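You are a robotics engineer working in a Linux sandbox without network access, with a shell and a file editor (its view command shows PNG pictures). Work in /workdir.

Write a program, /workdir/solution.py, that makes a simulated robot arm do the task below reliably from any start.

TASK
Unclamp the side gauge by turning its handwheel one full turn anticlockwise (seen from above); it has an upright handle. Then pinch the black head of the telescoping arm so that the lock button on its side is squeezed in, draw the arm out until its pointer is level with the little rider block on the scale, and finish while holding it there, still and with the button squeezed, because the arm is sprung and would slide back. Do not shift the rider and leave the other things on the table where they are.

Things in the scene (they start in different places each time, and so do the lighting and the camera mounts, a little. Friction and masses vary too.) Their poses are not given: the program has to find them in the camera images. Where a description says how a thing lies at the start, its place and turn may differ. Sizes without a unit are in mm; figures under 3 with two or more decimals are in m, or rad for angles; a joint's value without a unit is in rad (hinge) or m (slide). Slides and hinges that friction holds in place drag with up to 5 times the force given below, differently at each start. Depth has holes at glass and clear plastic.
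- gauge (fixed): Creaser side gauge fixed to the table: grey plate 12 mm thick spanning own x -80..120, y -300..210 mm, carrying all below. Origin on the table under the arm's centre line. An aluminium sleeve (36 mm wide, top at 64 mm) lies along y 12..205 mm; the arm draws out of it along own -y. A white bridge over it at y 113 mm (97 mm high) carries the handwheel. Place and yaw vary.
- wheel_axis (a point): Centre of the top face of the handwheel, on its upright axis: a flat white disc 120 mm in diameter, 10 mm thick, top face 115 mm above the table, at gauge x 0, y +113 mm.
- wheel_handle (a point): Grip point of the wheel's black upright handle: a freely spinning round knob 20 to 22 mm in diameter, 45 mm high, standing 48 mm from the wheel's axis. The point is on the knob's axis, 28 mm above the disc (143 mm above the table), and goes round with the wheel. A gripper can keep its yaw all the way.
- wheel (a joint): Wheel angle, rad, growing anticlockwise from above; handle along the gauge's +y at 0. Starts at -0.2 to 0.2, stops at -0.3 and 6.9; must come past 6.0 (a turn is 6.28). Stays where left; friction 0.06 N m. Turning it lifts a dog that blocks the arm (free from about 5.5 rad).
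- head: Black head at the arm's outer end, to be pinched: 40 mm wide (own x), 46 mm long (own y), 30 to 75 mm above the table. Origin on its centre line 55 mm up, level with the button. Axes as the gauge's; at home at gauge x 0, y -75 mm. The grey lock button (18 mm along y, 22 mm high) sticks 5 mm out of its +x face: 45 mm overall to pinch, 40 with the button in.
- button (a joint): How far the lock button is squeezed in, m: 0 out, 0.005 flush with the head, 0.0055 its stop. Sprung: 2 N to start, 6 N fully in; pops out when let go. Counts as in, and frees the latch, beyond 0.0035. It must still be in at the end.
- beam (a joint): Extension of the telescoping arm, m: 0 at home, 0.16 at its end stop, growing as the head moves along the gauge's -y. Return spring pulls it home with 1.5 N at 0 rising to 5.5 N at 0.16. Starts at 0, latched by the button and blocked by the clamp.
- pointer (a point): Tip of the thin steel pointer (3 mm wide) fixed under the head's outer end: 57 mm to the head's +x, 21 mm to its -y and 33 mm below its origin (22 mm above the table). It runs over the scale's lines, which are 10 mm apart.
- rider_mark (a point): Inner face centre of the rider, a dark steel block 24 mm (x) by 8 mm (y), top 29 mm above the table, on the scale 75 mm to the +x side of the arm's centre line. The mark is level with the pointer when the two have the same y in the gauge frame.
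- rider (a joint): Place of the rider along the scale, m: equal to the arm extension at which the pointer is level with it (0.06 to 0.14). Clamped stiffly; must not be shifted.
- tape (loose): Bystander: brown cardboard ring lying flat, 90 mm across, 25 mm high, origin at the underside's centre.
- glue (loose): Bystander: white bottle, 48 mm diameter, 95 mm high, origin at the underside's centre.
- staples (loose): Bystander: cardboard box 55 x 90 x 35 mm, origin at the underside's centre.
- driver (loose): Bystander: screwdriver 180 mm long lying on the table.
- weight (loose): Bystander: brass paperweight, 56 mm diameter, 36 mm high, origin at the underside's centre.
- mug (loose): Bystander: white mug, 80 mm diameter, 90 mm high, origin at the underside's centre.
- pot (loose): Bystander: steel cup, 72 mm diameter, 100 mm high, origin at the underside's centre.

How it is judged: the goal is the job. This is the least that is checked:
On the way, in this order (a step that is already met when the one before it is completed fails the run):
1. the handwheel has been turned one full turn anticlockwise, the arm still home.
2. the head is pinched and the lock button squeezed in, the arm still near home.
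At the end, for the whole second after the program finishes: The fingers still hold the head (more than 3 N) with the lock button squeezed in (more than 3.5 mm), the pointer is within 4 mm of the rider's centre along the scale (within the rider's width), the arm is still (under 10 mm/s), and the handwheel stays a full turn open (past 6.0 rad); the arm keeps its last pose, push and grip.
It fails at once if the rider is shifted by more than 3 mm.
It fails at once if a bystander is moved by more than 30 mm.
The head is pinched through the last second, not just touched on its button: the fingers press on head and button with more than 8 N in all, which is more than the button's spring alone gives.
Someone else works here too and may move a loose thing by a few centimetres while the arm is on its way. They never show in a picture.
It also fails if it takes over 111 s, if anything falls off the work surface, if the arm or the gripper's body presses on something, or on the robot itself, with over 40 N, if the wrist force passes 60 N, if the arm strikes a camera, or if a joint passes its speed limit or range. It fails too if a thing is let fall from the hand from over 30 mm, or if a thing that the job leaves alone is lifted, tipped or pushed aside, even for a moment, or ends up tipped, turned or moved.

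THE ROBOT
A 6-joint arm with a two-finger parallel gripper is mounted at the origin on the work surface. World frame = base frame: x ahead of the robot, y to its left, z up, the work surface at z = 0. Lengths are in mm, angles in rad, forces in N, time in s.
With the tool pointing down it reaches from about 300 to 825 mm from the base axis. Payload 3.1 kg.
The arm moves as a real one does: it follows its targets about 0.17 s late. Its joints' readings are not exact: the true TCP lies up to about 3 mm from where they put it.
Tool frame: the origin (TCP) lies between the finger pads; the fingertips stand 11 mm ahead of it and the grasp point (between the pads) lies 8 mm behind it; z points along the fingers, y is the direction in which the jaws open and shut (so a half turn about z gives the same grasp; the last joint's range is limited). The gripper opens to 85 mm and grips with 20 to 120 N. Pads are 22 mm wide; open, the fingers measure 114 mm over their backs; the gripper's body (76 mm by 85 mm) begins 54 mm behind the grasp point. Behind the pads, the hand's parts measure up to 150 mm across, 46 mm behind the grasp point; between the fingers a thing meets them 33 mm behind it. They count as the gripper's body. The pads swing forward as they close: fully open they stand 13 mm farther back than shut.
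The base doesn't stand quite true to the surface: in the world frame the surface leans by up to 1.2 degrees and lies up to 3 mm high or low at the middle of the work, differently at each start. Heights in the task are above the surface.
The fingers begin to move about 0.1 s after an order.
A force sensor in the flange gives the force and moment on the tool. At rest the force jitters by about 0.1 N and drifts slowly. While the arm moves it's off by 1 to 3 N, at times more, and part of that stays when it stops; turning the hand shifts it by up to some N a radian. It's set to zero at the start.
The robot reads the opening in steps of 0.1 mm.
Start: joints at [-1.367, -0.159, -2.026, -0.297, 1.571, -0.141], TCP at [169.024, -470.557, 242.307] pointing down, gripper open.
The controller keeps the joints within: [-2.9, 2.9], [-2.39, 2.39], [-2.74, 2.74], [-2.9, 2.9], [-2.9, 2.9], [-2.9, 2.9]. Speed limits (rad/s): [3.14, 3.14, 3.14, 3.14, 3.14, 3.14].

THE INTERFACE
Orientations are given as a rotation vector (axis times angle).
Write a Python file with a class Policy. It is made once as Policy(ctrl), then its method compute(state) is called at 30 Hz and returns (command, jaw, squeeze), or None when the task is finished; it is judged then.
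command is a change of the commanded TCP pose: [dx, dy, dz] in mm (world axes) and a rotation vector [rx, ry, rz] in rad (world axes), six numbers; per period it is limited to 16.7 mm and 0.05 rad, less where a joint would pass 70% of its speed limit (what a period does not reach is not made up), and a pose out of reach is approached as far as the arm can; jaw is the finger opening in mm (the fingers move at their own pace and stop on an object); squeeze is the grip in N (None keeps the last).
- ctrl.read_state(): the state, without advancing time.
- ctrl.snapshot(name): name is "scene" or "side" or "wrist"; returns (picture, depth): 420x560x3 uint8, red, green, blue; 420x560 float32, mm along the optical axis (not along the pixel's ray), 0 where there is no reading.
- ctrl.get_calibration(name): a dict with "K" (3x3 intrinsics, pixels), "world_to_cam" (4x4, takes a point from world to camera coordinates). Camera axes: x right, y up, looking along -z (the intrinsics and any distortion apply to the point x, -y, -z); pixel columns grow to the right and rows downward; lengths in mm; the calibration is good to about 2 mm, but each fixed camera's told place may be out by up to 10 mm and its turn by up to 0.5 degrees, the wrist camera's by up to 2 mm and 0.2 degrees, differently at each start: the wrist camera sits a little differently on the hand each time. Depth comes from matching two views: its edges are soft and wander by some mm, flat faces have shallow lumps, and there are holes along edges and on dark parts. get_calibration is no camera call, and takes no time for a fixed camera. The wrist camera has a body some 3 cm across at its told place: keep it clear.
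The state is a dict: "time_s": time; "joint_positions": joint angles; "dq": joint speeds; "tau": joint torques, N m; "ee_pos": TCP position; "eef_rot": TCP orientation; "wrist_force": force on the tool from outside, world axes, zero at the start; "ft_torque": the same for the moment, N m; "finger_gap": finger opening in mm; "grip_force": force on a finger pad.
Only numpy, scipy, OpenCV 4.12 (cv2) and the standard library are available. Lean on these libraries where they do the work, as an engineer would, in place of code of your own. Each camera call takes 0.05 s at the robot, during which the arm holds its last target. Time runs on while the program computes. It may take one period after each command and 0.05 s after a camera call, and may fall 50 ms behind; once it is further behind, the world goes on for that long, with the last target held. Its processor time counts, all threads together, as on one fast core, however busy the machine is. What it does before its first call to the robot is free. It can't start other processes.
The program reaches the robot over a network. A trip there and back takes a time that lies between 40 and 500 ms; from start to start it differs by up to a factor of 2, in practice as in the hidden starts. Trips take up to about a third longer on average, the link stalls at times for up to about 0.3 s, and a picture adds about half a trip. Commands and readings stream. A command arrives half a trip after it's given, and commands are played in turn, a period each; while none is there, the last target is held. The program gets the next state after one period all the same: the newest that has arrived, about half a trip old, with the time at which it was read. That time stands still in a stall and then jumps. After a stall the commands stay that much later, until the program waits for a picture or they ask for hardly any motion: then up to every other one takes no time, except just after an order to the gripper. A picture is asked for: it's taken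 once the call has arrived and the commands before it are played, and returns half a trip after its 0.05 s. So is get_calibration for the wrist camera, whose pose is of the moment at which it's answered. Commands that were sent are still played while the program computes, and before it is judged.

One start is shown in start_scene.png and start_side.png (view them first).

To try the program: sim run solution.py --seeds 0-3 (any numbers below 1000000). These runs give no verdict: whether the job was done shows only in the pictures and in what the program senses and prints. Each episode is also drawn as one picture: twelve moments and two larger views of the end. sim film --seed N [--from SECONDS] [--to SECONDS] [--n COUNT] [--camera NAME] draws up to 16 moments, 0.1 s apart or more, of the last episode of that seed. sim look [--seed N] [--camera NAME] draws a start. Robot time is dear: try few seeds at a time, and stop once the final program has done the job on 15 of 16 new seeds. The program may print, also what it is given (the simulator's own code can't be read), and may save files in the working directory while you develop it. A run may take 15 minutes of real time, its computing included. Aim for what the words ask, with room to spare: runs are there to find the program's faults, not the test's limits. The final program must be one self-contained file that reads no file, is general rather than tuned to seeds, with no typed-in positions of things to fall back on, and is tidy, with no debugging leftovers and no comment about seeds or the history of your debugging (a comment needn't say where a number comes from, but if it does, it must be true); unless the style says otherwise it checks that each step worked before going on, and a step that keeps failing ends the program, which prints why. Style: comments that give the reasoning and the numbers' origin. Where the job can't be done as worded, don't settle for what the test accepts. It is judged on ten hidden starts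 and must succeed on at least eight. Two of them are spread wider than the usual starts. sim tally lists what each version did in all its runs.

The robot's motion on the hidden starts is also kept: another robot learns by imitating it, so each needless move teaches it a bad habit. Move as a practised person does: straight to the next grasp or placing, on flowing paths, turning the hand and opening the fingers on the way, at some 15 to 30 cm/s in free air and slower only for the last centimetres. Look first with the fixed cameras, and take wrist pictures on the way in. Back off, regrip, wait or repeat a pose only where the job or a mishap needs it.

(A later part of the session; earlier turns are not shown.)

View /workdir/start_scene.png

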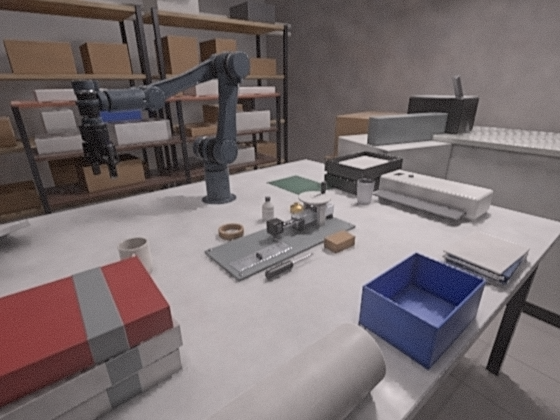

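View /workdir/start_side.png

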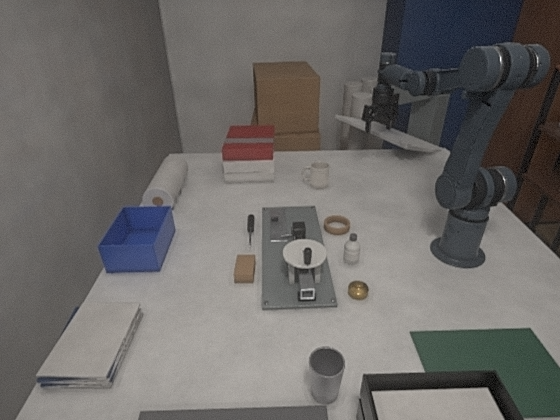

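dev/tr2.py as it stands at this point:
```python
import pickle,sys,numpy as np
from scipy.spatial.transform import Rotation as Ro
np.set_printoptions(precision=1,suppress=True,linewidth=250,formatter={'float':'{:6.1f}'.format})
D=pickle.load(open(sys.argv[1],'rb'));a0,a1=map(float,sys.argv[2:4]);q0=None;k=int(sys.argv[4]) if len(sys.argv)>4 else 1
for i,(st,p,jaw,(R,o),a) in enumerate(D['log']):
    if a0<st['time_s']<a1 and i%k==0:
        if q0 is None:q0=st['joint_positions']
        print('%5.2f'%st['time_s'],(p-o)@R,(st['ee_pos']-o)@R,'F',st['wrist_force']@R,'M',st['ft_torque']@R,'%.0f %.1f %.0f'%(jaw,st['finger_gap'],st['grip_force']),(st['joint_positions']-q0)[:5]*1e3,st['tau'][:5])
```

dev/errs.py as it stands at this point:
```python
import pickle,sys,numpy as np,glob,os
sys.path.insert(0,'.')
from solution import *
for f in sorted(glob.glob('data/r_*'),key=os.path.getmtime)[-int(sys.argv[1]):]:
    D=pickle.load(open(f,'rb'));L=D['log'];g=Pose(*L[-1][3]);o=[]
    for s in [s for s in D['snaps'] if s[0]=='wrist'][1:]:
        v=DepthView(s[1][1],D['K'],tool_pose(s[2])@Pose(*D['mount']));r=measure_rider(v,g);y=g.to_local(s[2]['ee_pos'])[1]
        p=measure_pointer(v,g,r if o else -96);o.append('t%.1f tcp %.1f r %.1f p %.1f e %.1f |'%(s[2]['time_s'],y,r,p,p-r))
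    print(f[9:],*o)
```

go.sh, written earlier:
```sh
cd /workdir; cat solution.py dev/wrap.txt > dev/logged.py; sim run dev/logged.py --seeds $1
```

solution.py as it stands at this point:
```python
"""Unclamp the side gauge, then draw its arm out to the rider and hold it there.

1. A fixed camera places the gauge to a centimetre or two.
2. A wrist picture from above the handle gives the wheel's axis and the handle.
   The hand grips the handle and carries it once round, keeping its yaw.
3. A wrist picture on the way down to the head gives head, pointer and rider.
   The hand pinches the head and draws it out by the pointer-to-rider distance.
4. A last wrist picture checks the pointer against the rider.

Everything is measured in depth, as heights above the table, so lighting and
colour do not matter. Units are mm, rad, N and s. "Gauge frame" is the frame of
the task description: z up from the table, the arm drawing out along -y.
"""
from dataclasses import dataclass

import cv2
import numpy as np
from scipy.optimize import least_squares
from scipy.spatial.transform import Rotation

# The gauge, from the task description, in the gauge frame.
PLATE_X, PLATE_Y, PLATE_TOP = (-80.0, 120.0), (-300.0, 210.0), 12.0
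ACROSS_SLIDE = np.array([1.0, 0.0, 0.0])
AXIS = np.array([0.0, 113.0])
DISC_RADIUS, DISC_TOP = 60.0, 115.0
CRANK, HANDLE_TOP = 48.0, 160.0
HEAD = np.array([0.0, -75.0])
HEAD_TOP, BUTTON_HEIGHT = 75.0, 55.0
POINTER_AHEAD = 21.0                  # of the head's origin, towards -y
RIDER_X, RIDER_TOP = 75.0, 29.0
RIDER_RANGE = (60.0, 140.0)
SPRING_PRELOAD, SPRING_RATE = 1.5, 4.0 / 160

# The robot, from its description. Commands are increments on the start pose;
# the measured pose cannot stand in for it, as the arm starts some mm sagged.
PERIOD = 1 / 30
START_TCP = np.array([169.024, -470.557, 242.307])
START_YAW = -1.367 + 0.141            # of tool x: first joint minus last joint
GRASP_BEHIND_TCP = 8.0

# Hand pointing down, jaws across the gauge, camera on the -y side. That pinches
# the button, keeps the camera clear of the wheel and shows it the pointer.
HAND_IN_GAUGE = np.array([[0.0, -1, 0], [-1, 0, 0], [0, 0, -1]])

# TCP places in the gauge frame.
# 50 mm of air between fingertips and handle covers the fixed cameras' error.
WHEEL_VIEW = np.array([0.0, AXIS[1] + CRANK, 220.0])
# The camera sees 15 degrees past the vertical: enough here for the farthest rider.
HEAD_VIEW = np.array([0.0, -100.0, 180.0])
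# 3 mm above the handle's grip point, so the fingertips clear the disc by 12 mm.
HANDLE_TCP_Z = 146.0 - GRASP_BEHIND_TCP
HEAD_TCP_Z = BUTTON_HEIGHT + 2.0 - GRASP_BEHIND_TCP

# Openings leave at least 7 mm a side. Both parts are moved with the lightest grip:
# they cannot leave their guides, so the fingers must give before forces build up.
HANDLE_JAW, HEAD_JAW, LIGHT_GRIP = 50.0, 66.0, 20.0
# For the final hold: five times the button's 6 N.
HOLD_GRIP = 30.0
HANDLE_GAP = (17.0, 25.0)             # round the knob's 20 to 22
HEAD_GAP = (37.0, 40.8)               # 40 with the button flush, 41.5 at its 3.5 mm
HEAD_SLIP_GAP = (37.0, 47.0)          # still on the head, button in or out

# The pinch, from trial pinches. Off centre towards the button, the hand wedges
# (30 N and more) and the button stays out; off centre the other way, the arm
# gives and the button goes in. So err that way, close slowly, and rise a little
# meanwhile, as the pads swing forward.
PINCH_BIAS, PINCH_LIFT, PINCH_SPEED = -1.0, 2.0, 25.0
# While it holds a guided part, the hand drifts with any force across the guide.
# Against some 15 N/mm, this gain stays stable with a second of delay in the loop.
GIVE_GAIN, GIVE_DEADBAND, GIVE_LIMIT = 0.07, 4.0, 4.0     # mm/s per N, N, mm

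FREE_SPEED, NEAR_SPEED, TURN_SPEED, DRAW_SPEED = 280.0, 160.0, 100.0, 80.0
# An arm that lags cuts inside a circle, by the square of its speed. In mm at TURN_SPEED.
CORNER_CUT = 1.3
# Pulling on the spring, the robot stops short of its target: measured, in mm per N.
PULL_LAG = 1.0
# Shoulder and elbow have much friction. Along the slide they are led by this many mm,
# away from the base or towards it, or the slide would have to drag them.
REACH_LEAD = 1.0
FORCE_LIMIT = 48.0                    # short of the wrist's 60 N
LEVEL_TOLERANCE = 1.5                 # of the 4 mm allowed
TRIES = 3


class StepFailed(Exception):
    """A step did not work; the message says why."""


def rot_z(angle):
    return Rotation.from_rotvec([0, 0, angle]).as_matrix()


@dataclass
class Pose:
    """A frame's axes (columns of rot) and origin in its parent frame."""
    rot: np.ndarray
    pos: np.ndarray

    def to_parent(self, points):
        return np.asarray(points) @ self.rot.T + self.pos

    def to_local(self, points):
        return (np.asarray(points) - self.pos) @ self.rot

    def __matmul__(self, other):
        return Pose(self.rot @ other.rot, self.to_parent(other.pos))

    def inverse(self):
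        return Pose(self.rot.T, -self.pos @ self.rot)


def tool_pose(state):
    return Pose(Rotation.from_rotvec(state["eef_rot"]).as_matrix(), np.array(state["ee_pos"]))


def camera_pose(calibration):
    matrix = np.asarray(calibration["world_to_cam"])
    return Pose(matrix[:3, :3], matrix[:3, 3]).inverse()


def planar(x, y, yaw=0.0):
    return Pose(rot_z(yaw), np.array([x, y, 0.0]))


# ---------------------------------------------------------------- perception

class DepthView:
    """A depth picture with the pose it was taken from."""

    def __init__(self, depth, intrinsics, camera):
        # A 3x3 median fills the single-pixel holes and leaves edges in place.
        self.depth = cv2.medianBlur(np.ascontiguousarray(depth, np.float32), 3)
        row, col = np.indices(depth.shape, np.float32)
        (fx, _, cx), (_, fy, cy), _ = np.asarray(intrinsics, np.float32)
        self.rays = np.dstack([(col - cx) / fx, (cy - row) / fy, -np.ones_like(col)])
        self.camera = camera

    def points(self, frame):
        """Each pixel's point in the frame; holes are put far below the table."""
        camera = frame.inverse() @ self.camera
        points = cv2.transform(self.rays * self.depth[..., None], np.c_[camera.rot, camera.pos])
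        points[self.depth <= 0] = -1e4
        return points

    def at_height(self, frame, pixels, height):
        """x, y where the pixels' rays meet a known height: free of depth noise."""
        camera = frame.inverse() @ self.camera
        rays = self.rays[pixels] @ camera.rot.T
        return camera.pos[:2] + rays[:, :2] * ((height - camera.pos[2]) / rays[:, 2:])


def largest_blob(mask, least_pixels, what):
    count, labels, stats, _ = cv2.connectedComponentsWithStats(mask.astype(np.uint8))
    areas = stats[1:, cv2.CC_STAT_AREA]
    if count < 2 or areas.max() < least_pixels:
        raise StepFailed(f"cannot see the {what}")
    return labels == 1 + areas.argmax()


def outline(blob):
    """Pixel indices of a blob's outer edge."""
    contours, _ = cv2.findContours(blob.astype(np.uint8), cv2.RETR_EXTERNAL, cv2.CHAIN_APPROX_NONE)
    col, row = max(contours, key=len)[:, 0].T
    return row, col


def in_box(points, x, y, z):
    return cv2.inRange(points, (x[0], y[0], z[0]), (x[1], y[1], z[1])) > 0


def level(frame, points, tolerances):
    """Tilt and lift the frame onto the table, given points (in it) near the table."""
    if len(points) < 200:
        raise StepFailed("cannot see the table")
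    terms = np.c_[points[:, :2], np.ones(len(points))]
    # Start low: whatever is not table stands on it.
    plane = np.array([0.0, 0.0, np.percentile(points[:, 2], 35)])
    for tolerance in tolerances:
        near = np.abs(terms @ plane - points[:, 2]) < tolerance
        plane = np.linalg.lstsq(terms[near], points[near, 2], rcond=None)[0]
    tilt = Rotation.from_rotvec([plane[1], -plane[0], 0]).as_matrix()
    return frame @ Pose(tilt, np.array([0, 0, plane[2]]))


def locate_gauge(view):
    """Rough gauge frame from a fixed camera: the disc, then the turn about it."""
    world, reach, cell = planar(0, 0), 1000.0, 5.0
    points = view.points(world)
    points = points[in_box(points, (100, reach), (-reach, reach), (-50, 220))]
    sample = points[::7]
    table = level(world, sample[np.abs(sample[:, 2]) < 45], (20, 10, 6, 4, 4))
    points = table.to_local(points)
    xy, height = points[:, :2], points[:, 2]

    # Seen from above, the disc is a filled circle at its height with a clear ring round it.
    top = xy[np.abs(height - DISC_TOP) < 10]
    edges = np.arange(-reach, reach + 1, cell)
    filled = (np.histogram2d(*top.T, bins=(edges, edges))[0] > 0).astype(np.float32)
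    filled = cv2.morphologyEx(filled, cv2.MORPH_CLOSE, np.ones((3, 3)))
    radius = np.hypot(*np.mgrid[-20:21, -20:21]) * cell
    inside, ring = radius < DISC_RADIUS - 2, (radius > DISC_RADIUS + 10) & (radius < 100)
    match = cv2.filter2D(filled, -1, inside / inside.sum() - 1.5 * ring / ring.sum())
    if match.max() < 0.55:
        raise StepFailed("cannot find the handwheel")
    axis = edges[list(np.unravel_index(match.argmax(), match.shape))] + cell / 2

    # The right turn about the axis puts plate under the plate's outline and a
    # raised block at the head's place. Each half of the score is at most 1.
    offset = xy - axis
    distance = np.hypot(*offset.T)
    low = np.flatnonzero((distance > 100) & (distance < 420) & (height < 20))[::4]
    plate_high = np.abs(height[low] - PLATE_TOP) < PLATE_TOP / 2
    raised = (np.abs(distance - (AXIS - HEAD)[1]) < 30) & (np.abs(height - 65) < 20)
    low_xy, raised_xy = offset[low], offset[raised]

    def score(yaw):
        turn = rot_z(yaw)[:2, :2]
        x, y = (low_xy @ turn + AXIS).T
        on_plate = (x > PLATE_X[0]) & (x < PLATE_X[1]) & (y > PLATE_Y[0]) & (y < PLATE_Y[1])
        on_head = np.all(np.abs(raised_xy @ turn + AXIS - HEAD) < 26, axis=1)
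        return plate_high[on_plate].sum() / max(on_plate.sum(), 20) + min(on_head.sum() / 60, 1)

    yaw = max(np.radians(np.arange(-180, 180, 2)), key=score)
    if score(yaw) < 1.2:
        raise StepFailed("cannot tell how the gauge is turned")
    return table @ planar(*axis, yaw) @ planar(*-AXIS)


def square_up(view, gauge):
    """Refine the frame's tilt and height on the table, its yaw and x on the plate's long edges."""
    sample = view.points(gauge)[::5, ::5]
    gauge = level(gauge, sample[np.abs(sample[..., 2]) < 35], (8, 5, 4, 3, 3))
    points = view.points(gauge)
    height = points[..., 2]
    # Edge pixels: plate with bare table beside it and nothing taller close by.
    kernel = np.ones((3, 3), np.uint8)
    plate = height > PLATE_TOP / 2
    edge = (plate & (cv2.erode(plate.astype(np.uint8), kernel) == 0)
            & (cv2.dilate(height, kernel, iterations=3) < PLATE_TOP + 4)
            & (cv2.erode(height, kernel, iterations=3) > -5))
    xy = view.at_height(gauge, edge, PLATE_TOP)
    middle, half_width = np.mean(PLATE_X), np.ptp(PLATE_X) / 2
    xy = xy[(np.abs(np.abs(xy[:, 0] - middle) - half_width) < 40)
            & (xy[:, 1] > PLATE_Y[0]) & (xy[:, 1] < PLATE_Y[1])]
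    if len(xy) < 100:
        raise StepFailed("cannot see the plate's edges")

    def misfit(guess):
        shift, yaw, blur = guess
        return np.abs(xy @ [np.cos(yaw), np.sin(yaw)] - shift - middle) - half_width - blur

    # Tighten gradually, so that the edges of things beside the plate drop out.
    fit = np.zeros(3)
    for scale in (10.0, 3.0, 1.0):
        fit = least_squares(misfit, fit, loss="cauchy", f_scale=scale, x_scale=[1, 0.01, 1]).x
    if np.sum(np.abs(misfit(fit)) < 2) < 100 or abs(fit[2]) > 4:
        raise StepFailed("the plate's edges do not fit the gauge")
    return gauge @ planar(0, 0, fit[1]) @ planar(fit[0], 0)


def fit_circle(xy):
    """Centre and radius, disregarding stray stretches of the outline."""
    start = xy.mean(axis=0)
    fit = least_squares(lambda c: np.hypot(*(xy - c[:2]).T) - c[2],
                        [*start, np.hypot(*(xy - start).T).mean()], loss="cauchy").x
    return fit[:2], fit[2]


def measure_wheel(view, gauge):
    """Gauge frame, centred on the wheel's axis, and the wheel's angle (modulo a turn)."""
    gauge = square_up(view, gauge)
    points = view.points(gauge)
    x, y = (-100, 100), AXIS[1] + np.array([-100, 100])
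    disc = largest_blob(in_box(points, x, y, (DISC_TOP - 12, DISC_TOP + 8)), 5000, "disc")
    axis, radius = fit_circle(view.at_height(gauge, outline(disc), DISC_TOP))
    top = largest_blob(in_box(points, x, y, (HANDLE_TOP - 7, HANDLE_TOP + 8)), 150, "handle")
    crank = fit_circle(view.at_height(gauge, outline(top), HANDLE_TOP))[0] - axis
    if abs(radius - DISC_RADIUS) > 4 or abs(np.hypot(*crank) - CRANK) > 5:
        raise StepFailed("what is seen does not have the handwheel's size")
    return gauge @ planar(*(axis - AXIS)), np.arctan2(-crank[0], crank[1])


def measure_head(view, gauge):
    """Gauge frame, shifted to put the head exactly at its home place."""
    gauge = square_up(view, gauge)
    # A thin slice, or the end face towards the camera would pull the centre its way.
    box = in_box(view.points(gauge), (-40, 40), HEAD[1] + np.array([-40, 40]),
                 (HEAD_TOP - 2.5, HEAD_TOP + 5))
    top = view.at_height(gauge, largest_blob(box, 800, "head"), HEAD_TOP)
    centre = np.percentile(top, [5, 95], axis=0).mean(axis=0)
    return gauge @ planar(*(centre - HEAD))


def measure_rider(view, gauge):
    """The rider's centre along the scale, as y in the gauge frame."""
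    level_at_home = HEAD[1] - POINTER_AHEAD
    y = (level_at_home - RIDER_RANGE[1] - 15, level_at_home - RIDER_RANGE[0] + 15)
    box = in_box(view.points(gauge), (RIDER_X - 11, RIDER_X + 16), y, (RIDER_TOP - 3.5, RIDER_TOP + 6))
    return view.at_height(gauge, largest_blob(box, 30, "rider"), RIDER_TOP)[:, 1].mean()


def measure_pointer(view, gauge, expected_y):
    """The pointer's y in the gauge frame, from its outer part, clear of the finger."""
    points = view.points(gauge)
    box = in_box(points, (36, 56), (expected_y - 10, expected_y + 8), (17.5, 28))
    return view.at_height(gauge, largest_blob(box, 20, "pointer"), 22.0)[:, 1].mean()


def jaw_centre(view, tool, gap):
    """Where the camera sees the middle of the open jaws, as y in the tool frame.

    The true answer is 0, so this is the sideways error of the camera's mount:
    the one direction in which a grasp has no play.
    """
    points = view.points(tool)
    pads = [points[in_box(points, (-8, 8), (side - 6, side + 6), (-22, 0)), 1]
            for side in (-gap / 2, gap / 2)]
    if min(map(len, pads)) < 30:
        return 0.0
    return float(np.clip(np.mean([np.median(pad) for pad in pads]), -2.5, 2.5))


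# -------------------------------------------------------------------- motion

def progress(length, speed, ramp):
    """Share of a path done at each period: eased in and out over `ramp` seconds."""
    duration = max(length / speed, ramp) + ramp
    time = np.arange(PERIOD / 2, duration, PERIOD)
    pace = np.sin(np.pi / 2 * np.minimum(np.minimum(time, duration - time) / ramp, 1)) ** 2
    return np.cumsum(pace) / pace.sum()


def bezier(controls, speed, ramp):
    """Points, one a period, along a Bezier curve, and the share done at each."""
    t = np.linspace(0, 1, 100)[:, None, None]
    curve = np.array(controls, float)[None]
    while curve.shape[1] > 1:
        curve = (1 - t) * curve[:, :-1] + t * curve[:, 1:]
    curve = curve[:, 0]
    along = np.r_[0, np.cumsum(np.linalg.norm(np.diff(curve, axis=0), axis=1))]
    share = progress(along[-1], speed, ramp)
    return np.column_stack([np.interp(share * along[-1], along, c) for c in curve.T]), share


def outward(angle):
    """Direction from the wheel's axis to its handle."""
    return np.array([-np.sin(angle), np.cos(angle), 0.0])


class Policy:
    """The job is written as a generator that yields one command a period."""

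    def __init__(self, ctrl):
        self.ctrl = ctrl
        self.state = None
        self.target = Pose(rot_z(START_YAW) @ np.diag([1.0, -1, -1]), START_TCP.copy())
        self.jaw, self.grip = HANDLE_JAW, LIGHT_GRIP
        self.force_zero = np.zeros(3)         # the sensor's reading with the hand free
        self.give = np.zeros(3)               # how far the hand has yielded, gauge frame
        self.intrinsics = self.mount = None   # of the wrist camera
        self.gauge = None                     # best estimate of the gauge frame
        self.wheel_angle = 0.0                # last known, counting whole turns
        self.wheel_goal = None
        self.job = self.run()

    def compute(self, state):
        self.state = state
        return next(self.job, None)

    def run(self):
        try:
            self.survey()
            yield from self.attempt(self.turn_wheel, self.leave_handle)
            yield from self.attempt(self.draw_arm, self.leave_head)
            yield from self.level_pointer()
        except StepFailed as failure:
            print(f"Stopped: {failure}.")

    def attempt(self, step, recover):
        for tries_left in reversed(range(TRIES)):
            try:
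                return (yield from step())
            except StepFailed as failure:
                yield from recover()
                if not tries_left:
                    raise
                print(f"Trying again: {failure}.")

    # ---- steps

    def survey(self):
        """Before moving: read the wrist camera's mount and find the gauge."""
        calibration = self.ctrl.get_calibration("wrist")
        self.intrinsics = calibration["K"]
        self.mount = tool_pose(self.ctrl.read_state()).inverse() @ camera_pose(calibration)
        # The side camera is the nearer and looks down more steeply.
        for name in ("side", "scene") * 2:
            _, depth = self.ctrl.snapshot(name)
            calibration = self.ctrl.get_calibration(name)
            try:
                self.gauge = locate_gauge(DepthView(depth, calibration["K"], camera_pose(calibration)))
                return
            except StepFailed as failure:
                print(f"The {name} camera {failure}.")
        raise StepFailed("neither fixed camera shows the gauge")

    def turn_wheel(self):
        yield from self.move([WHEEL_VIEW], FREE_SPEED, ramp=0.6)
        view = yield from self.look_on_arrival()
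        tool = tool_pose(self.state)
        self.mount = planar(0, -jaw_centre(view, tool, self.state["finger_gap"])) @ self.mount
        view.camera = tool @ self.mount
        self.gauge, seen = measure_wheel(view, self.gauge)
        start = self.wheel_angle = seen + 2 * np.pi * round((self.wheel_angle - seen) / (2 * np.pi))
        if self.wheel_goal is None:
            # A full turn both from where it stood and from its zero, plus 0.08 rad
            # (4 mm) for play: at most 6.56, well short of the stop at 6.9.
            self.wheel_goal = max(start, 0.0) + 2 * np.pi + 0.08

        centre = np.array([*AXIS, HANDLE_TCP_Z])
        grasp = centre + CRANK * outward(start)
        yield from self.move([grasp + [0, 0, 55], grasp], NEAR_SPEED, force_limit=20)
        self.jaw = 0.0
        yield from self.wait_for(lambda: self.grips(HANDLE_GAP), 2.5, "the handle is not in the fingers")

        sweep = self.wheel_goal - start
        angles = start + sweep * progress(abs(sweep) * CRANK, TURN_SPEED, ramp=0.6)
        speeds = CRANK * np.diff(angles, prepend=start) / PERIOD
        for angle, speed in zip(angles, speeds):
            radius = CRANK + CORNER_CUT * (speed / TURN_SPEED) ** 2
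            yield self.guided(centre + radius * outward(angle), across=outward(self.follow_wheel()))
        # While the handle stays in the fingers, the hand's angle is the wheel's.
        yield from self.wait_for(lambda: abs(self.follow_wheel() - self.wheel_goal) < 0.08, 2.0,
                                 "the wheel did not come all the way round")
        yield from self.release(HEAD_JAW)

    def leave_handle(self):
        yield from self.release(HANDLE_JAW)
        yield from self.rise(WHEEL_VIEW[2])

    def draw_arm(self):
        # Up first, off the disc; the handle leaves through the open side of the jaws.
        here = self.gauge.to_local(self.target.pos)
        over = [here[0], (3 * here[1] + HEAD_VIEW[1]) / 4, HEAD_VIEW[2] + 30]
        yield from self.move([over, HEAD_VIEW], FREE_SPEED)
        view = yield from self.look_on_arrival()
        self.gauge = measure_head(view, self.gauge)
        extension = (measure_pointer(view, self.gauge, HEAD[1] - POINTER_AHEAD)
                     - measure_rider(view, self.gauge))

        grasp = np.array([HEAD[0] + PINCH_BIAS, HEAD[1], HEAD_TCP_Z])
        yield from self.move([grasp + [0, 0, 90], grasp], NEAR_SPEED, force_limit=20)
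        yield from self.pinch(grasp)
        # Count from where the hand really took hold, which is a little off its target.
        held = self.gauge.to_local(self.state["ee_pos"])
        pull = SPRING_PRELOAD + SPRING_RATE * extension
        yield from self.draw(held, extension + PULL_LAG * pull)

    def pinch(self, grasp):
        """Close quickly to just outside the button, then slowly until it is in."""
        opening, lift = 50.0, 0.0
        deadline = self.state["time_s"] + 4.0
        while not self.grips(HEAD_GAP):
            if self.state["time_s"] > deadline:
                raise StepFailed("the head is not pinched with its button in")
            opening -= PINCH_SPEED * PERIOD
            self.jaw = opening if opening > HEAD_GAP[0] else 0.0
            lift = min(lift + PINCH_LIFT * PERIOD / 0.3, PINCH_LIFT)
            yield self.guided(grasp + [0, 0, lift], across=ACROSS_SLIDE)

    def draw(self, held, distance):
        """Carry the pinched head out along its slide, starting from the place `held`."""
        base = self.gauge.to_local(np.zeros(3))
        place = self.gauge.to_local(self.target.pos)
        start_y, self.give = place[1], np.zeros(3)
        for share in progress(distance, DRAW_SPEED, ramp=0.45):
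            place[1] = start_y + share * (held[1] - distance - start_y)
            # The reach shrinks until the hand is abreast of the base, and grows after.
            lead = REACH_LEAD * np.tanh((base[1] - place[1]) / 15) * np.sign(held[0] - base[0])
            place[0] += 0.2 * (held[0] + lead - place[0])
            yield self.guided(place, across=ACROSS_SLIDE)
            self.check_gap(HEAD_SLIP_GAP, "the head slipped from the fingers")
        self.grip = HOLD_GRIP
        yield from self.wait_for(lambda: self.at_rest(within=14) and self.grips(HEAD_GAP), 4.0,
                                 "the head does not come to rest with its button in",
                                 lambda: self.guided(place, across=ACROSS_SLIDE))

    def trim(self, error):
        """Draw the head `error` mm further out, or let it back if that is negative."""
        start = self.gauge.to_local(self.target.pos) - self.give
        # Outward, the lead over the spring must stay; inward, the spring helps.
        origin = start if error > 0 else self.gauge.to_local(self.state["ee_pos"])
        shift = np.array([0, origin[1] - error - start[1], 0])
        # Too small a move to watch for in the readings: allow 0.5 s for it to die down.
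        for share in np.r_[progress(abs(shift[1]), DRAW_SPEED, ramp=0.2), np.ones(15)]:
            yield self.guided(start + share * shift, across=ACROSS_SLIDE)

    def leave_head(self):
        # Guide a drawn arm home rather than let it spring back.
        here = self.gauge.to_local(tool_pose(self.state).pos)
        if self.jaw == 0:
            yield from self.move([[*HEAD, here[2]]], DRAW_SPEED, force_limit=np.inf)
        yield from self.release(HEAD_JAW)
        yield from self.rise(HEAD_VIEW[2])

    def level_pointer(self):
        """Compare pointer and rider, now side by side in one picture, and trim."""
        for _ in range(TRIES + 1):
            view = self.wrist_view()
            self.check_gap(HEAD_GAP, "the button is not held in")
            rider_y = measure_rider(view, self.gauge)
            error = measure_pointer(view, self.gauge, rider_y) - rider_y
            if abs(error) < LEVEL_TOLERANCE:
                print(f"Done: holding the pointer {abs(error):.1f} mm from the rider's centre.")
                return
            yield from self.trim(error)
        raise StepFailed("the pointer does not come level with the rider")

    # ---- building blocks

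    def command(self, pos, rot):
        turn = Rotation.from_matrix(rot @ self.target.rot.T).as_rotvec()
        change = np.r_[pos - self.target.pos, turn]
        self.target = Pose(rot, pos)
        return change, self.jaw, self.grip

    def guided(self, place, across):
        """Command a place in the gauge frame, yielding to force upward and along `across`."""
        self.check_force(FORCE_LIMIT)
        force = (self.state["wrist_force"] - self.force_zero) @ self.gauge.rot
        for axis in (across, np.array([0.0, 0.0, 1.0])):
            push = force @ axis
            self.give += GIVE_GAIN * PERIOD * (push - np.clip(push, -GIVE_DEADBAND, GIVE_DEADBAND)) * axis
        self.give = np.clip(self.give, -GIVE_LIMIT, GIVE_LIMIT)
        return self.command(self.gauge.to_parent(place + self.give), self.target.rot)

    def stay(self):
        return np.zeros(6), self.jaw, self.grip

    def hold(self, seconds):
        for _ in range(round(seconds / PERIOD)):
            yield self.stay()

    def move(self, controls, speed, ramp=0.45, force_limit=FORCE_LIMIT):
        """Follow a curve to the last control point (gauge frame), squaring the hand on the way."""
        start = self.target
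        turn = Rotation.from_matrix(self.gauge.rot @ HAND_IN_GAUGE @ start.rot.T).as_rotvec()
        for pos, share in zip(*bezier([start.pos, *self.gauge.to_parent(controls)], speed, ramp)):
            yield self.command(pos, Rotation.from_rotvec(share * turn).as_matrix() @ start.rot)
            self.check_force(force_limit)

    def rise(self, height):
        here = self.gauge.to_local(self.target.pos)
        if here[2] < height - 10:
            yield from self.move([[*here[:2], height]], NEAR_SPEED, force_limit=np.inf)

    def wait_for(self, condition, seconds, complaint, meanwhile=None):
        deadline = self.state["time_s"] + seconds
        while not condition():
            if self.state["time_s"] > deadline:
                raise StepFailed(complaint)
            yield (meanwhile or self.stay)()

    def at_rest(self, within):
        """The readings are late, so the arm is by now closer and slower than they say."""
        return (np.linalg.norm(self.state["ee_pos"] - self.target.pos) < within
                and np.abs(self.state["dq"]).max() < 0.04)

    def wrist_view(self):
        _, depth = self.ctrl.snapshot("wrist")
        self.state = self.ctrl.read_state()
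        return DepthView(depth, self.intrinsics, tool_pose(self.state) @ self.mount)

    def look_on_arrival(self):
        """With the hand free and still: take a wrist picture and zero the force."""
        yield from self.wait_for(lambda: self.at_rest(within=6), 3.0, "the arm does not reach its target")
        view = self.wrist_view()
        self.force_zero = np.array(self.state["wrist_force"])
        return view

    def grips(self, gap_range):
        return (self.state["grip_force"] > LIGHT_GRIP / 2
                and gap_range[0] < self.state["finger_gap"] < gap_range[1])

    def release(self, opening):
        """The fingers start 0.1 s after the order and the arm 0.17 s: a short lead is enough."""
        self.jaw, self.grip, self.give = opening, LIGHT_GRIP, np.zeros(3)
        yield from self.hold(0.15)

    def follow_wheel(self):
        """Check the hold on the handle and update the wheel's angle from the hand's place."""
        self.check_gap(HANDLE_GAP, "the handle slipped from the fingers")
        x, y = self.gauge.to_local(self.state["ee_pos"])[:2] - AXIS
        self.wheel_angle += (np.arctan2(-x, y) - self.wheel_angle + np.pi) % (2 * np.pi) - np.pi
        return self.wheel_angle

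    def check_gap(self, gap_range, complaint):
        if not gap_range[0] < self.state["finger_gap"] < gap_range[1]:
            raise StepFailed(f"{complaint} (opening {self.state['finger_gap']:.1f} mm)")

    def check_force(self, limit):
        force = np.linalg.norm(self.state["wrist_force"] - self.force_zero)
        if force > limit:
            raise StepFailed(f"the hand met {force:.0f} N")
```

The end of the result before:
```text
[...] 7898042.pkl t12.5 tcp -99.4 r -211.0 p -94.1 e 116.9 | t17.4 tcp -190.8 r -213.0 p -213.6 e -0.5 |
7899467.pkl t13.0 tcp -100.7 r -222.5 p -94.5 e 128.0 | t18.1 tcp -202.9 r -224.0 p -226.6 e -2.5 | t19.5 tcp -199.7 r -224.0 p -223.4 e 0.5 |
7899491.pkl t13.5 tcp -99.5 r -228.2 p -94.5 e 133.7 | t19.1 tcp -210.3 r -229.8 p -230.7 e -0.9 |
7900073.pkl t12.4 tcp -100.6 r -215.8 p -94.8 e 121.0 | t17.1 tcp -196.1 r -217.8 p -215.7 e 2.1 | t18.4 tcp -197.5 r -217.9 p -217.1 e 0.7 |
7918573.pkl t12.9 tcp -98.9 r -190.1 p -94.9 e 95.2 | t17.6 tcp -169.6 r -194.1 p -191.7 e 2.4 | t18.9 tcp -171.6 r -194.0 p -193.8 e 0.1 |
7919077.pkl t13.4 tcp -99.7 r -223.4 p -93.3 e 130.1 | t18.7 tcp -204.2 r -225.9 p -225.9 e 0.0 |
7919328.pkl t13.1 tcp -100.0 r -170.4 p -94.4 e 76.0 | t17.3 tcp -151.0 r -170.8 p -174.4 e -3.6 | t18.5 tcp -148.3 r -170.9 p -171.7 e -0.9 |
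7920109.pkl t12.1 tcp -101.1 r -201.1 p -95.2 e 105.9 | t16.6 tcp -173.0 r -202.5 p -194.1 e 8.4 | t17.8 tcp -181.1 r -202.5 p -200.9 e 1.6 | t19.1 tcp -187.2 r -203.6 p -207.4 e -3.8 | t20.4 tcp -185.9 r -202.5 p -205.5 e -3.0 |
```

```bash
cd /workdir; cat > dev/integ.py <<'E'
import pickle,sys,numpy as np,glob,os
sys.path.insert(0,'.')
from solution import *
np.set_printoptions(precision=2,suppress=True,linewidth=200)
for f in sorted(glob.glob('data/r_*'),key=os.path.getmtime)[-12:]:
    D=pickle.load(open(f,'rb'));L=D['log'];W=[s for s in D['snaps'] if s[0]=='wrist'];F0=W[1][2]['wrist_force'];R,o=L[-1][3]
    i0=next(i for i,l in enumerate(L) if 35<l[0]['finger_gap']<41 and l[0]['grip_force']>10 and l[0]['ee_pos'][2]<75)
    print(f[9:],'pinch y %.1f'%((L[i0][0]['ee_pos']-o)@R)[1],'tau1,5',L[i0][0]['tau'][[0,4]])
    for s in W[2:]:
        l=min(L,key=lambda l:abs(l[0]['time_s']-s[2]['time_s']+.1))
        st=s[2];F=(st['wrist_force']-F0)@R
        print('     short %.1f'%((st['ee_pos']-l[1])@R)[1],'F',F.round(1),'|F| %.1f'%np.linalg.norm(F),'tau1,5',st['tau'][[0,4]],'dq',st['dq'][[0,4]])
E
python3 dev/integ.py; python3 dev/tr2.py data/r_217919328.pkl 13.8 19 3 | cut -c1-84,112-220
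```

```text
7814364.pkl pinch y -73.1 tau1,5 [-5.28 -1.32]
     short 4.2 F [10.3  4.2  1.9] |F| 11.3 tau1,5 [-8.26 -2.02] dq [-0. -0.]
7815251.pkl pinch y -73.3 tau1,5 [-3.76 -0.71]
     short 3.7 F [6.4 5.6 7.3] |F| 11.2 tau1,5 [-7.15 -1.8 ] dq [ 0. -0.]
7815426.pkl pinch y -75.6 tau1,5 [ 4.54 -0.13]
     short 7.9 F [-6.8  5.  11.1] |F| 14.0 tau1,5 [-4.31 -0.84] dq [-0. -0.]
     short 8.4 F [-6.7  5.7 10.5] |F| 13.7 tau1,5 [-4.26 -0.91] dq [-0.  0.]
7815881.pkl pinch y -73.1 tau1,5 [-4.29 -0.74]
     short 4.5 F [-2.1  5.6 10.6] |F| 12.2 tau1,5 [-7.07 -0.73] dq [-0. -0.]
     short 4.7 F [-1.   6.4  9.2] |F| 11.3 tau1,5 [-7.38 -0.72] dq [-0.  0.]
7898042.pkl pinch y -73.2 tau1,5 [-5.29 -1.32]
     short 3.8 F [4.2 4.5 2.6] |F| 6.7 tau1,5 [-7.75 -1.87] dq [ 0. -0.]
7899467.pkl pinch y -74.0 tau1,5 [-3.76 -0.8 ]
     short 3.7 F [-2.4  5.5 10.5] |F| 12.1 tau1,5 [-7.26 -1.79] dq [-0.  0.]
     short 0.7 F [2.6 4.5 5. ] |F| 7.3 tau1,5 [ 1.82 -1.74] dq [0. 0.]
7899491.pkl pinch y -73.9 tau1,5 [-4.28  0.27]
     short 2.2 F [-4.   5.7  5.9] |F| 9.1 tau1,5 [-6.76 -1.17] dq [-0.  0.]
7900073.pkl pinch y -75.6 tau1,5 [ 4.37 -0.1 ]
     short 5.1 F [-8.   4.8 10.9] |F| 14.4 tau1,5 [-4.3  -0.83] dq [ 0. -0.]
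     short 5.8 F [-7.5  5.1 10.6] |F| 14.0 tau1,5 [-4.29 -0.86] dq [0. 0.]
7918573.pkl pinch y -75.6 tau1,5 [3.36 0.74]
     short 5.1 F [-7.   5.4 10.2] |F| 13.5 tau1,5 [-5.83 -0.46] dq [-0.  0.]
     short 5.5 F [-2.6  5.4  6.1] |F| 8.5 tau1,5 [-6.48 -0.48] dq [0. 0.]
7919077.pkl pinch y -73.6 tau1,5 [-5.1  -1.26]
     short 4.2 F [7.6 6.1 1.4] |F| 9.9 tau1,5 [-8.44 -2.27] dq [-0.  0.]
7919328.pkl pinch y -74.3 tau1,5 [-3.77 -0.79]
     short 2.4 F [0.4 3.5 7.7] |F| 8.4 tau1,5 [-6.25 -0.8 ] dq [-0. -0.]
     short -0.9 F [18.3  2.6 -4.7] |F| 19.1 tau1,5 [ 3.71 -0.79] dq [ 0. -0.]
7920109.pkl pinch y -75.1 tau1,5 [4.74 0.56]
     short 12.4 F [-7.2  4.  10.2] |F| 13.1 tau1,5 [-5.32 -0.93] dq [0. 0.]
     short 12.5 F [-4.6  4.8  7.9] |F| 10.3 tau1,5 [-5.56 -1.03] dq [-0. -0.]
     short 7.6 F [-0.6  4.6  2.2] |F| 5.2 tau1,5 [-6.64 -1.95] dq [-0.01 -0.01]
     short -2.5 F [-19.5   3.3  10.2] |F| 22.2 tau1,5 [ 3.6  -1.08] dq [ 0. -0.]
13.88 [  -1.0  -76.6   91.9] [  -0.1  -89.9  157.6] F [  -0.2   -1.4   -0.2] M [  -0 [   0.0    0.0    0.0    0.0    0.0] [   3.8   -6.6    9.9   -7.4    0.8]
14.00 [  -1.0  -75.6   76.1] [  -0.2  -84.6  141.5] F [   0.2   -1.8   -0.2] M [  -0 [  11.3   38.1  -18.5  -56.6    0.4] [   3.8   -7.1    9.3   -7.3    0.8]
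14.10 [  -1.0  -75.1   62.3] [  -0.7  -80.1  126.1] F [   0.5   -1.4    0.5] M [  -0 [  20.9   76.1  -34.8 -110.6    0.7] [   3.8   -7.7    9.1   -7.4    0.8]
14.20 [  -1.0  -75.0   53.3] [  -1.3  -75.8  110.3] F [  -0.0   -1.6    0.9] M [  -0 [  30.2  117.3  -50.0 -167.0    1.0] [   3.8   -8.2    8.6   -7.4    0.8]
14.30 [  -1.0  -75.0   49.5] [  -1.8  -72.1   94.4] F [   0.3   -2.3   -0.2] M [  -0 [  35.7  161.3  -63.5 -224.5    7.1] [   4.1   -9.0    8.0   -7.3    0.8]
14.38 [  -1.0  -75.0   49.0] [  -1.9  -71.3   82.6] F [   1.2   -1.5   -0.3] M [  -0 [  37.8  195.3  -72.3 -267.2    7.0] [   3.7   -9.7    8.0   -7.4    0.8]
14.50 [  -1.0  -75.0   49.7] [  -2.2  -70.7   65.3] F [   0.4   -2.1   -0.7] M [  -0 [  39.8  247.0  -83.4 -328.8    7.0] [   3.8  -11.5    7.7   -7.5    1.0]
14.57 [  -1.0  -75.0   50.3] [  -2.4  -70.6   57.9] F [   0.3   -1.1   -0.5] M [  -0 [  40.4  269.7  -87.4 -355.2    7.0] [   3.8  -12.1    7.5   -7.5    1.0]
14.68 [  -1.0  -75.0   51.0] [  -2.3  -70.7   52.0] F [   0.3   -1.4   -0.2] M [  -0 [  40.5  288.6  -90.2 -377.0    7.0] [  -0.3  -11.9    7.1   -7.4    0.2]
14.77 [  -1.0  -75.0   51.0] [  -2.2  -70.7   50.4] F [   0.7   -1.6    0.2] M [  -0 [  40.4  294.0  -90.7 -383.4    7.0] [  -3.8  -11.4    6.8   -7.3   -0.4]
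14.87 [  -1.0  -75.0   51.0] [  -1.4  -70.8   50.8] F [   4.0    0.2    2.7] M [   0 [  39.7  294.9  -90.2 -386.0    7.5] [  -4.2  -11.6    6.7   -5.9   -1.1]
14.99 [  -1.0  -75.0   51.0] [  -0.4  -72.3   51.4] F [   5.0    0.3    4.1] M [   0[  37.3  294.6  -89.8 -387.2    5.4] [  -4.2  -17.4    6.6   -2.8   -1.0]
15.08 [  -1.0  -75.0   51.0] [  -0.1  -72.8   51.5] F [   6.2    0.8    5.3] M [   0[  36.2  294.5  -89.7 -387.4    5.3] [  -4.2  -19.7    6.9   -1.6   -1.0]
15.20 [  -0.9  -75.0   51.0] [   0.5  -74.3   51.7] F [   6.3   -0.0   11.5] M [   0 [  33.4  294.3  -89.6 -387.6    4.6] [  -3.8  -20.0    6.9   -1.1   -0.8]
15.30 [  -0.7  -75.7   51.1] [   0.5  -74.2   51.7] F [   5.4   -0.1    9.7] M [   0 [  33.4  294.3  -89.5 -387.5    4.7] [  -4.1  -20.0    6.9   -1.0   -0.8]
15.39 [  -0.6  -78.6   51.1] [   0.5  -74.2   51.7] F [   5.8    0.4    9.5] M [   0 [  33.4  294.3  -89.5 -387.5    4.8] [  -4.1  -20.0    7.0   -0.9   -0.8]
15.50 [  -0.5  -84.1   51.1] [   0.5  -74.2   51.7] F [   5.5    0.5    9.1] M [   0 [  33.4  294.3  -89.5 -387.5    4.8] [  -4.1  -19.9    7.1   -0.9   -0.8]
15.57 [  -0.5  -91.5   51.2] [   0.5  -74.2   51.7] F [   5.5    0.5    9.5] M [   0 [  33.4  294.3  -89.5 -387.5    4.8] [  -4.4  -19.5    7.5   -0.8   -0.8]
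15.70 [  -0.5  -99.4   51.2] [   0.5  -74.2   51.7] F [   5.3    0.1    9.2] M [   0 [  33.3  294.3  -89.5 -387.5    4.8] [  -4.4  -21.3    6.5   -0.8   -0.8]
15.79 [  -0.4 -107.4   51.3] [   0.6  -75.2   51.7] F [  -2.9    0.7   13.0] M [   0 [  31.2  293.8  -90.1 -387.1    5.2] [  -6.1  -22.5    2.6   -1.1   -0.8]
15.90 [  -0.4 -115.3   51.3] [   0.6  -79.5   51.7] F [  -4.4    1.9   14.1] M [   0 [  22.5  290.7  -93.9 -387.2    5.4] [  -6.7  -22.1    3.6   -2.1   -0.8]
15.97 [  -0.5 -123.2   51.4] [   0.6  -84.2   51.7] F [  -4.7    1.6   14.5] M [   0 [  13.1  287.4  -98.0 -387.3    5.4] [  -6.5  -21.6    3.3   -3.0   -0.8]
16.10 [  -0.5 -131.1   51.5] [   0.6  -93.4   51.7] F [  -4.1    1.9   14.6] M [   0 [  -5.7  281.2 -105.8 -387.5    5.5] [  -6.3  -20.9    2.8   -4.6   -0.8]
16.20 [  -0.5 -139.0   51.5] [   0.6 -101.2   51.7] F [  -3.3    1.8   13.3] M [   0 [ -21.7  276.4 -112.5 -388.8    5.5] [  -6.4  -20.9    3.1   -4.4   -0.8]
16.30 [  -0.5 -146.1   51.6] [   0.6 -109.1   51.7] F [  -3.7    2.0   13.6] M [   0 [ -38.0  271.8 -118.9 -390.2    5.6] [  -6.5  -20.9    3.1   -4.4   -0.8]
16.41 [  -0.5 -151.0   51.7] [   0.6 -117.7   51.7] F [  -2.7    2.1   12.7] M [   0 [ -55.8  267.1 -125.4 -391.5    5.6] [  -6.5  -21.0    3.1   -4.4   -0.8]
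16.49 [  -0.5 -153.2   51.7] [   0.6 -124.3   51.8] F [  -2.5    2.3   12.9] M [   0 [ -69.6  263.7 -130.1 -392.4    5.7] [  -6.5  -21.1    3.1   -4.4   -0.8]
16.56 [  -0.5 -153.6   51.8] [   0.6 -129.6   51.8] F [  -2.4    2.6   12.7] M [   0 [ -80.6  261.1 -133.7 -393.1    5.7] [  -6.5  -21.1    3.2   -4.5   -0.8]
16.70 [  -0.5 -153.6   51.8] [   0.6 -140.2   51.8] F [  -1.5    2.8   11.3] M [   0 [-102.8  256.3 -140.3 -394.2    5.7] [  -6.2  -21.1    3.2   -4.5   -0.8]
16.78 [  -0.5 -153.6   51.9] [   0.6 -145.0   51.8] F [  -1.3    2.7   11.2] M [   0 [-113.0  254.2 -143.0 -394.6    5.7] [  -6.0  -21.2    3.2   -4.5   -0.8]
16.90 [  -0.5 -153.6   51.9] [   0.6 -149.1   51.8] F [  -1.6    2.6   10.9] M [   0 [-121.7  252.5 -145.3 -394.9    5.7] [  -6.1  -21.3    3.1   -4.5   -0.8]
17.35 [  -0.5 -153.1   52.0] [   0.6 -151.0   51.9] F [   0.9    2.8    7.9] M [   0 [-125.7  251.6 -146.3 -394.9    5.7] [  -6.3  -22.4    3.2   -4.0   -0.8]
17.42 [  -0.5 -150.5   52.0] [   0.6 -151.0   51.9] F [   0.8    2.6    7.7] M [   0 [-125.7  251.6 -146.3 -394.9    5.7] [  -6.2  -22.4    3.2   -4.0   -0.8]
17.56 [  -0.5 -148.0   52.0] [   0.6 -151.0   51.9] F [   0.6    2.7    7.5] M [   0 [-125.7  251.6 -146.3 -394.9    5.7] [  -6.2  -22.4    3.2   -4.0   -0.8]
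17.65 [  -0.5 -147.5   52.0] [   0.6 -151.0   51.9] F [   0.6    2.6    7.4] M [   0 [-125.7  251.6 -146.3 -394.9    5.7] [  -4.7  -22.3    3.5   -3.9   -0.8]
17.76 [  -0.5 -147.5   52.1] [   0.6 -151.0   51.9] F [   0.7    2.8    7.8] M [   0 [-125.7  251.6 -146.3 -394.9    5.7] [   0.9  -21.0    4.7   -3.7   -0.8]
17.86 [  -0.5 -147.5   52.1] [   0.6 -150.5   51.9] F [   4.2    1.5    4.8] M [   0 [-124.5  251.7 -146.1 -394.9    5.5] [   3.1  -18.9    6.9   -3.4   -0.8]
17.96 [  -0.4 -147.5   52.1] [   0.5 -149.1   51.9] F [  14.0    2.0   -1.2] M [   0 [-121.5  252.0 -145.7 -395.2    5.5] [   3.3  -17.9    8.3   -3.2   -0.8]
18.06 [  -0.3 -147.5   52.1] [   0.5 -148.5   52.0] F [  17.6    1.8   -4.1] M [   0 [-120.2  252.1 -145.6 -395.2    5.4] [   3.7  -17.9    8.8   -3.0   -0.8]
18.15 [  -0.2 -147.5   52.1] [   0.5 -148.4   52.0] F [  18.2    1.7   -4.4] M [   0 [-119.9  252.1 -145.5 -395.3    5.4] [   3.7  -18.1    8.9   -2.9   -0.8]
```

```bash
cd /workdir; python3 - <<'E'
s=open('solution.py').read()
def rep(a,b):
    global s
    assert s.count(a)==1,a
    s=s.replace(a,b)
rep("""# Against some 15 N/mm, this gain stays stable with a second of delay in the loop.
GIVE_GAIN, GIVE_DEADBAND, GIVE_LIMIT = 0.07, 4.0, 4.0     # mm/s per N, N, mm""",
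"""# The gain is low because the loop has half a second of delay or more. Light forces
# are left alone: nearly unloaded, the robot's servo creeps on towards its target.
GIVE_GAIN, GIVE_DEADBAND, GIVE_LIMIT = 0.1, 12.0, 4.0     # mm/s per N, N, mm""")
rep("""# Pulling on the spring, the robot stops short of its target: measured, in mm per N.
PULL_LAG = 1.0""","""# Pulling on the spring, the robot stops short of its target. In mm per N, from the low
# end of what trial draws showed: making up a shortfall is easier than going back.
PULL_LAG = 0.55""")
rep("TRIES = 3\n","TRIES, TRIMS = 3, 6\n")
rep("""    box = in_box(view.points(gauge), (RIDER_X - 11, RIDER_X + 16), y, (RIDER_TOP - 3.5, RIDER_TOP + 6))
    return view.at_height(gauge, largest_blob(box, 30, "rider"), RIDER_TOP)[:, 1].mean()""",
"""    box = in_box(view.points(gauge), (RIDER_X - 11, RIDER_X + 16), y, (RIDER_TOP - 3.5, RIDER_TOP + 6))
    # Seen aslant, the slice shows some of the near face too: project to its mid-height.
    return view.at_height(gauge, largest_blob(box, 30, "rider"), RIDER_TOP - 2)[:, 1].mean()""")
rep("""        # Outward, the lead over the spring must stay; inward, the spring helps.
        origin = start if error > 0 else self.gauge.to_local(self.state["ee_pos"])
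        shift = np.array([0, origin[1] - error - start[1], 0])
""","""        # Friction lets the hand trail its target: count from whichever of the two is ahead.
        ahead = (min if error > 0 else max)(start[1], self.gauge.to_local(self.state["ee_pos"])[1])
        shift = np.array([0, ahead - error - start[1], 0])
""")
a=s.index("    def level_pointer(");b=s.index("    # ---- building")
s=s[:a]+'''    def level_pointer(self):
        """Compare pointer and rider, now side by side in one picture, and trim."""
        trouble = "the pointer does not come level with the rider"
        for _ in range(TRIMS):
            view = self.wrist_view()
            seen_at = np.array(self.state["ee_pos"])
            try:
                rider_y = measure_rider(view, self.gauge)
                error = measure_pointer(view, self.gauge, rider_y) - rider_y
            except StepFailed as failure:
                trouble = failure
                continue
            if abs(error) > LEVEL_TOLERANCE:
                yield from self.trim(error)
                continue
            # The picture counts only if the hand is not creeping on.
            yield from self.hold(0.4)
            self.check_gap(HEAD_GAP, "the button is not held in")
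            if np.linalg.norm(self.state["ee_pos"] - seen_at) < 0.4:
                print(f"Done: holding the pointer {abs(error):.1f} mm from the rider's centre.")
                return
        raise StepFailed(trouble)

'''+s[b:]
rep("(expected_y - 10, expected_y + 8)","(expected_y - 15, expected_y + 20)")
open('solution.py','w').write(s)
E
bash dev/go.sh 2-9 | grep -v -e peaks -e printed -e drawn; python3 dev/sum.py 8; python3 dev/errs.py 8
```

View /workdir/pics/a.png

```text
seed 2: ran (21.54 s)
    Done: holding the pointer 0.8 mm from the rider's centre.
    /workdir/data/r_218101349.pkl gauge [549.  81.  -1.] -14.4 wheel 6.35 gap 39.766 grip 29 F [-3.6  3.4 11.2] q6max 2.10 pics 5
seed 3: ran (21.12 s)
    Done: holding the pointer 0.4 mm from the rider's centre.
    /workdir/data/r_218101043.pkl gauge [570.  38.  -2.] 2.5 wheel 6.35 gap 39.647999999999996 grip 32 F [-6.9  5.   9.3] q6max 1.77 pics 4
seed 4: ran (19.72 s)
    Done: holding the pointer 0.4 mm from the rider's centre.
    /workdir/data/r_218100642.pkl gauge [581. -49.  -1.] -14.7 wheel 6.46 gap 39.766 grip 29 F [-12.8   7.7  14.8] q6max 1.89 pics 5
seed 5: ran (20.88 s)
    Done: holding the pointer 0.0 mm from the rider's centre.
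    /workdir/data/r_218100583.pkl gauge [531. -28.  -4.] -7.4 wheel 6.29 gap 39.766 grip 31 F [-8.9  4.9 13.8] q6max 1.80 pics 5
seed 6: ran (21.92 s)
    Done: holding the pointer 0.0 mm from the rider's centre.
    /workdir/data/r_218123395.pkl gauge [631.  92.   2.] -4.6 wheel 6.29 gap 39.647999999999996 grip 33 F [-2.8  4.7  9.9] q6max 1.93 pics 5
seed 7: ran (20.4 s, 0.05 s of it while the program computed)
    Done: holding the pointer 0.4 mm from the rider's centre.
    /workdir/data/r_218121180.pkl gauge [503. 155.   3.] -9.7 wheel 6.29 gap 39.647999999999996 grip 30 F [7.1 1.7 6.4] q6max 2.17 pics 5
seed 8: ran (21.08 s, 0.05 s of it while the program computed)
    Done: holding the pointer 0.4 mm from the rider's centre.
    /workdir/data/r_218123762.pkl gauge [585. 163.  -2.] 9.5 wheel 6.30 gap 39.766 grip 29 F [-11.6   5.3  13.2] q6max 1.82 pics 5
seed 9: ran (19.53 s)
    Done: holding the pointer 0.8 mm from the rider's centre.
    /workdir/data/r_218122397.pkl gauge [494. -74.  -1.] 9.2 wheel 6.29 gap 39.647999999999996 grip 31 F [-12.4   4.3  13.2] q6max 1.45 pics 4
8 run
r_218100583.pkl wheel 23 [-13.  -2.  19.] pinch 23 [-13.   2.  20.] draw 20 [-11.   4.  16.] end cmd [   1.  -175.1   51.7] meas [   0.  -170.7   51.6] maxgap 39.88399999999999 hold y -75.5
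      n wrist 4 signed err -0.0 short 4.3 Fy 4.7 ext 97
r_218100642.pkl wheel 32 [-21.  -4.  24.] pinch 16 [-3.  2. 15.] draw 29 [-15.   2.  25.] end cmd [   1.1 -193.4   52.3] meas [   0.9 -181.5   51.8] maxgap 39.88399999999999 hold y -75.1
      n wrist 4 signed err 0.4 short 11.8 Fy 5.4 ext 106
r_218101043.pkl wheel 26 [-15.  -0.  22.] pinch 20 [-11.   2.  17.] draw 14 [-7.  6. 10.] end cmd [   0.9 -210.5   51.3] meas [   0.5 -208.4   51.2] maxgap 39.766 hold y -73.2
      n wrist 3 signed err -0.4 short 2.2 Fy 5.6 ext 133
r_218101349.pkl wheel 20 [-10.  -2.  17.] pinch 23 [23.  5. -1.] draw 20 [-5.  4. 18.] end cmd [   0.1 -198.9   52. ] meas [   1.5 -198.4   51.9] maxgap 39.766 hold y -72.7
      n wrist 4 signed err 0.8 short 0.5 Fy 5.0 ext 127
r_218121180.pkl wheel 21 [-12.  -3.  17.] pinch 16 [-5.  3. 15.] draw 19 [-6.  4. 17.] end cmd [  -0.5 -147.1   51.6] meas [   0.6 -147.4   51.9] maxgap 39.766 hold y -72.9
      n wrist 4 signed err -0.4 short -0.3 Fy 3.3 ext 74
r_218122397.pkl wheel 31 [-22.   5.  22.] pinch 20 [-8.  3. 18.] draw 23 [-15.   3.  17.] end cmd [   1.2 -200.4   51.5] meas [   0.6 -197.7   51.5] maxgap 39.766 hold y -74.7
      n wrist 3 signed err 0.8 short 2.7 Fy 4.4 ext 122
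r_218123395.pkl wheel 23 [-13.  -1.  19.] pinch 17 [-7.  4. 15.] draw 28 [-17.   5.  22.] end cmd [   0.7 -213.7   51.7] meas [   0.1 -205.8   51.5] maxgap 39.766 hold y -75.0
      n wrist 4 signed err -0.0 short 7.9 Fy 5.6 ext 130
r_218123762.pkl wheel 25 [-15.  -3.  20.] pinch 22 [22. -2. -0.] draw 31 [-21.   3.  22.] end cmd [   1.4 -172.2   52.1] meas [   1.5 -160.8   51.7] maxgap 39.766 hold y -75.0
      n wrist 4 signed err 0.4 short 11.4 Fy 4.2 ext 85
8100583.pkl t12.9 tcp -99.1 r -190.3 p -94.9 e 95.4 | t17.6 tcp -169.2 r -193.2 p -191.4 e 1.7 | t18.9 tcp -170.7 r -193.1 p -193.1 e -0.0 |
8100642.pkl t12.2 tcp -101.0 r -201.0 p -95.1 e 105.9 | t16.6 tcp -171.9 r -201.9 p -191.8 e 10.1 | t17.8 tcp -181.5 r -201.8 p -201.5 e 0.4 |
8101043.pkl t13.5 tcp -99.8 r -228.9 p -94.9 e 134.0 | t19.1 tcp -208.4 r -229.4 p -229.9 e -0.4 |
8101349.pkl t13.1 tcp -100.5 r -222.9 p -94.9 e 128.0 | t18.2 tcp -200.6 r -222.9 p -224.5 e -1.7 | t19.6 tcp -198.4 r -223.0 p -222.2 e 0.8 |
8121180.pkl t13.1 tcp -100.0 r -170.3 p -94.4 e 75.9 | t17.2 tcp -149.0 r -170.2 p -172.1 e -1.9 | t18.5 tcp -147.4 r -170.1 p -170.5 e -0.4 |
8122397.pkl t12.6 tcp -100.5 r -217.5 p -94.5 e 123.0 | t17.5 tcp -197.7 r -218.1 p -217.3 e 0.8 |
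8123395.pkl t13.3 tcp -96.7 r -223.6 p -93.4 e 130.2 | t18.6 tcp -200.0 r -225.7 p -219.8 e 5.9 | t20.0 tcp -205.8 r -225.6 p -225.6 e -0.0 |
8123762.pkl t13.5 tcp -101.1 r -180.6 p -94.7 e 85.9 | t17.8 tcp -152.1 r -181.4 p -171.9 e 9.4 | t19.1 tcp -160.8 r -181.2 p -180.9 e 0.4 |
```

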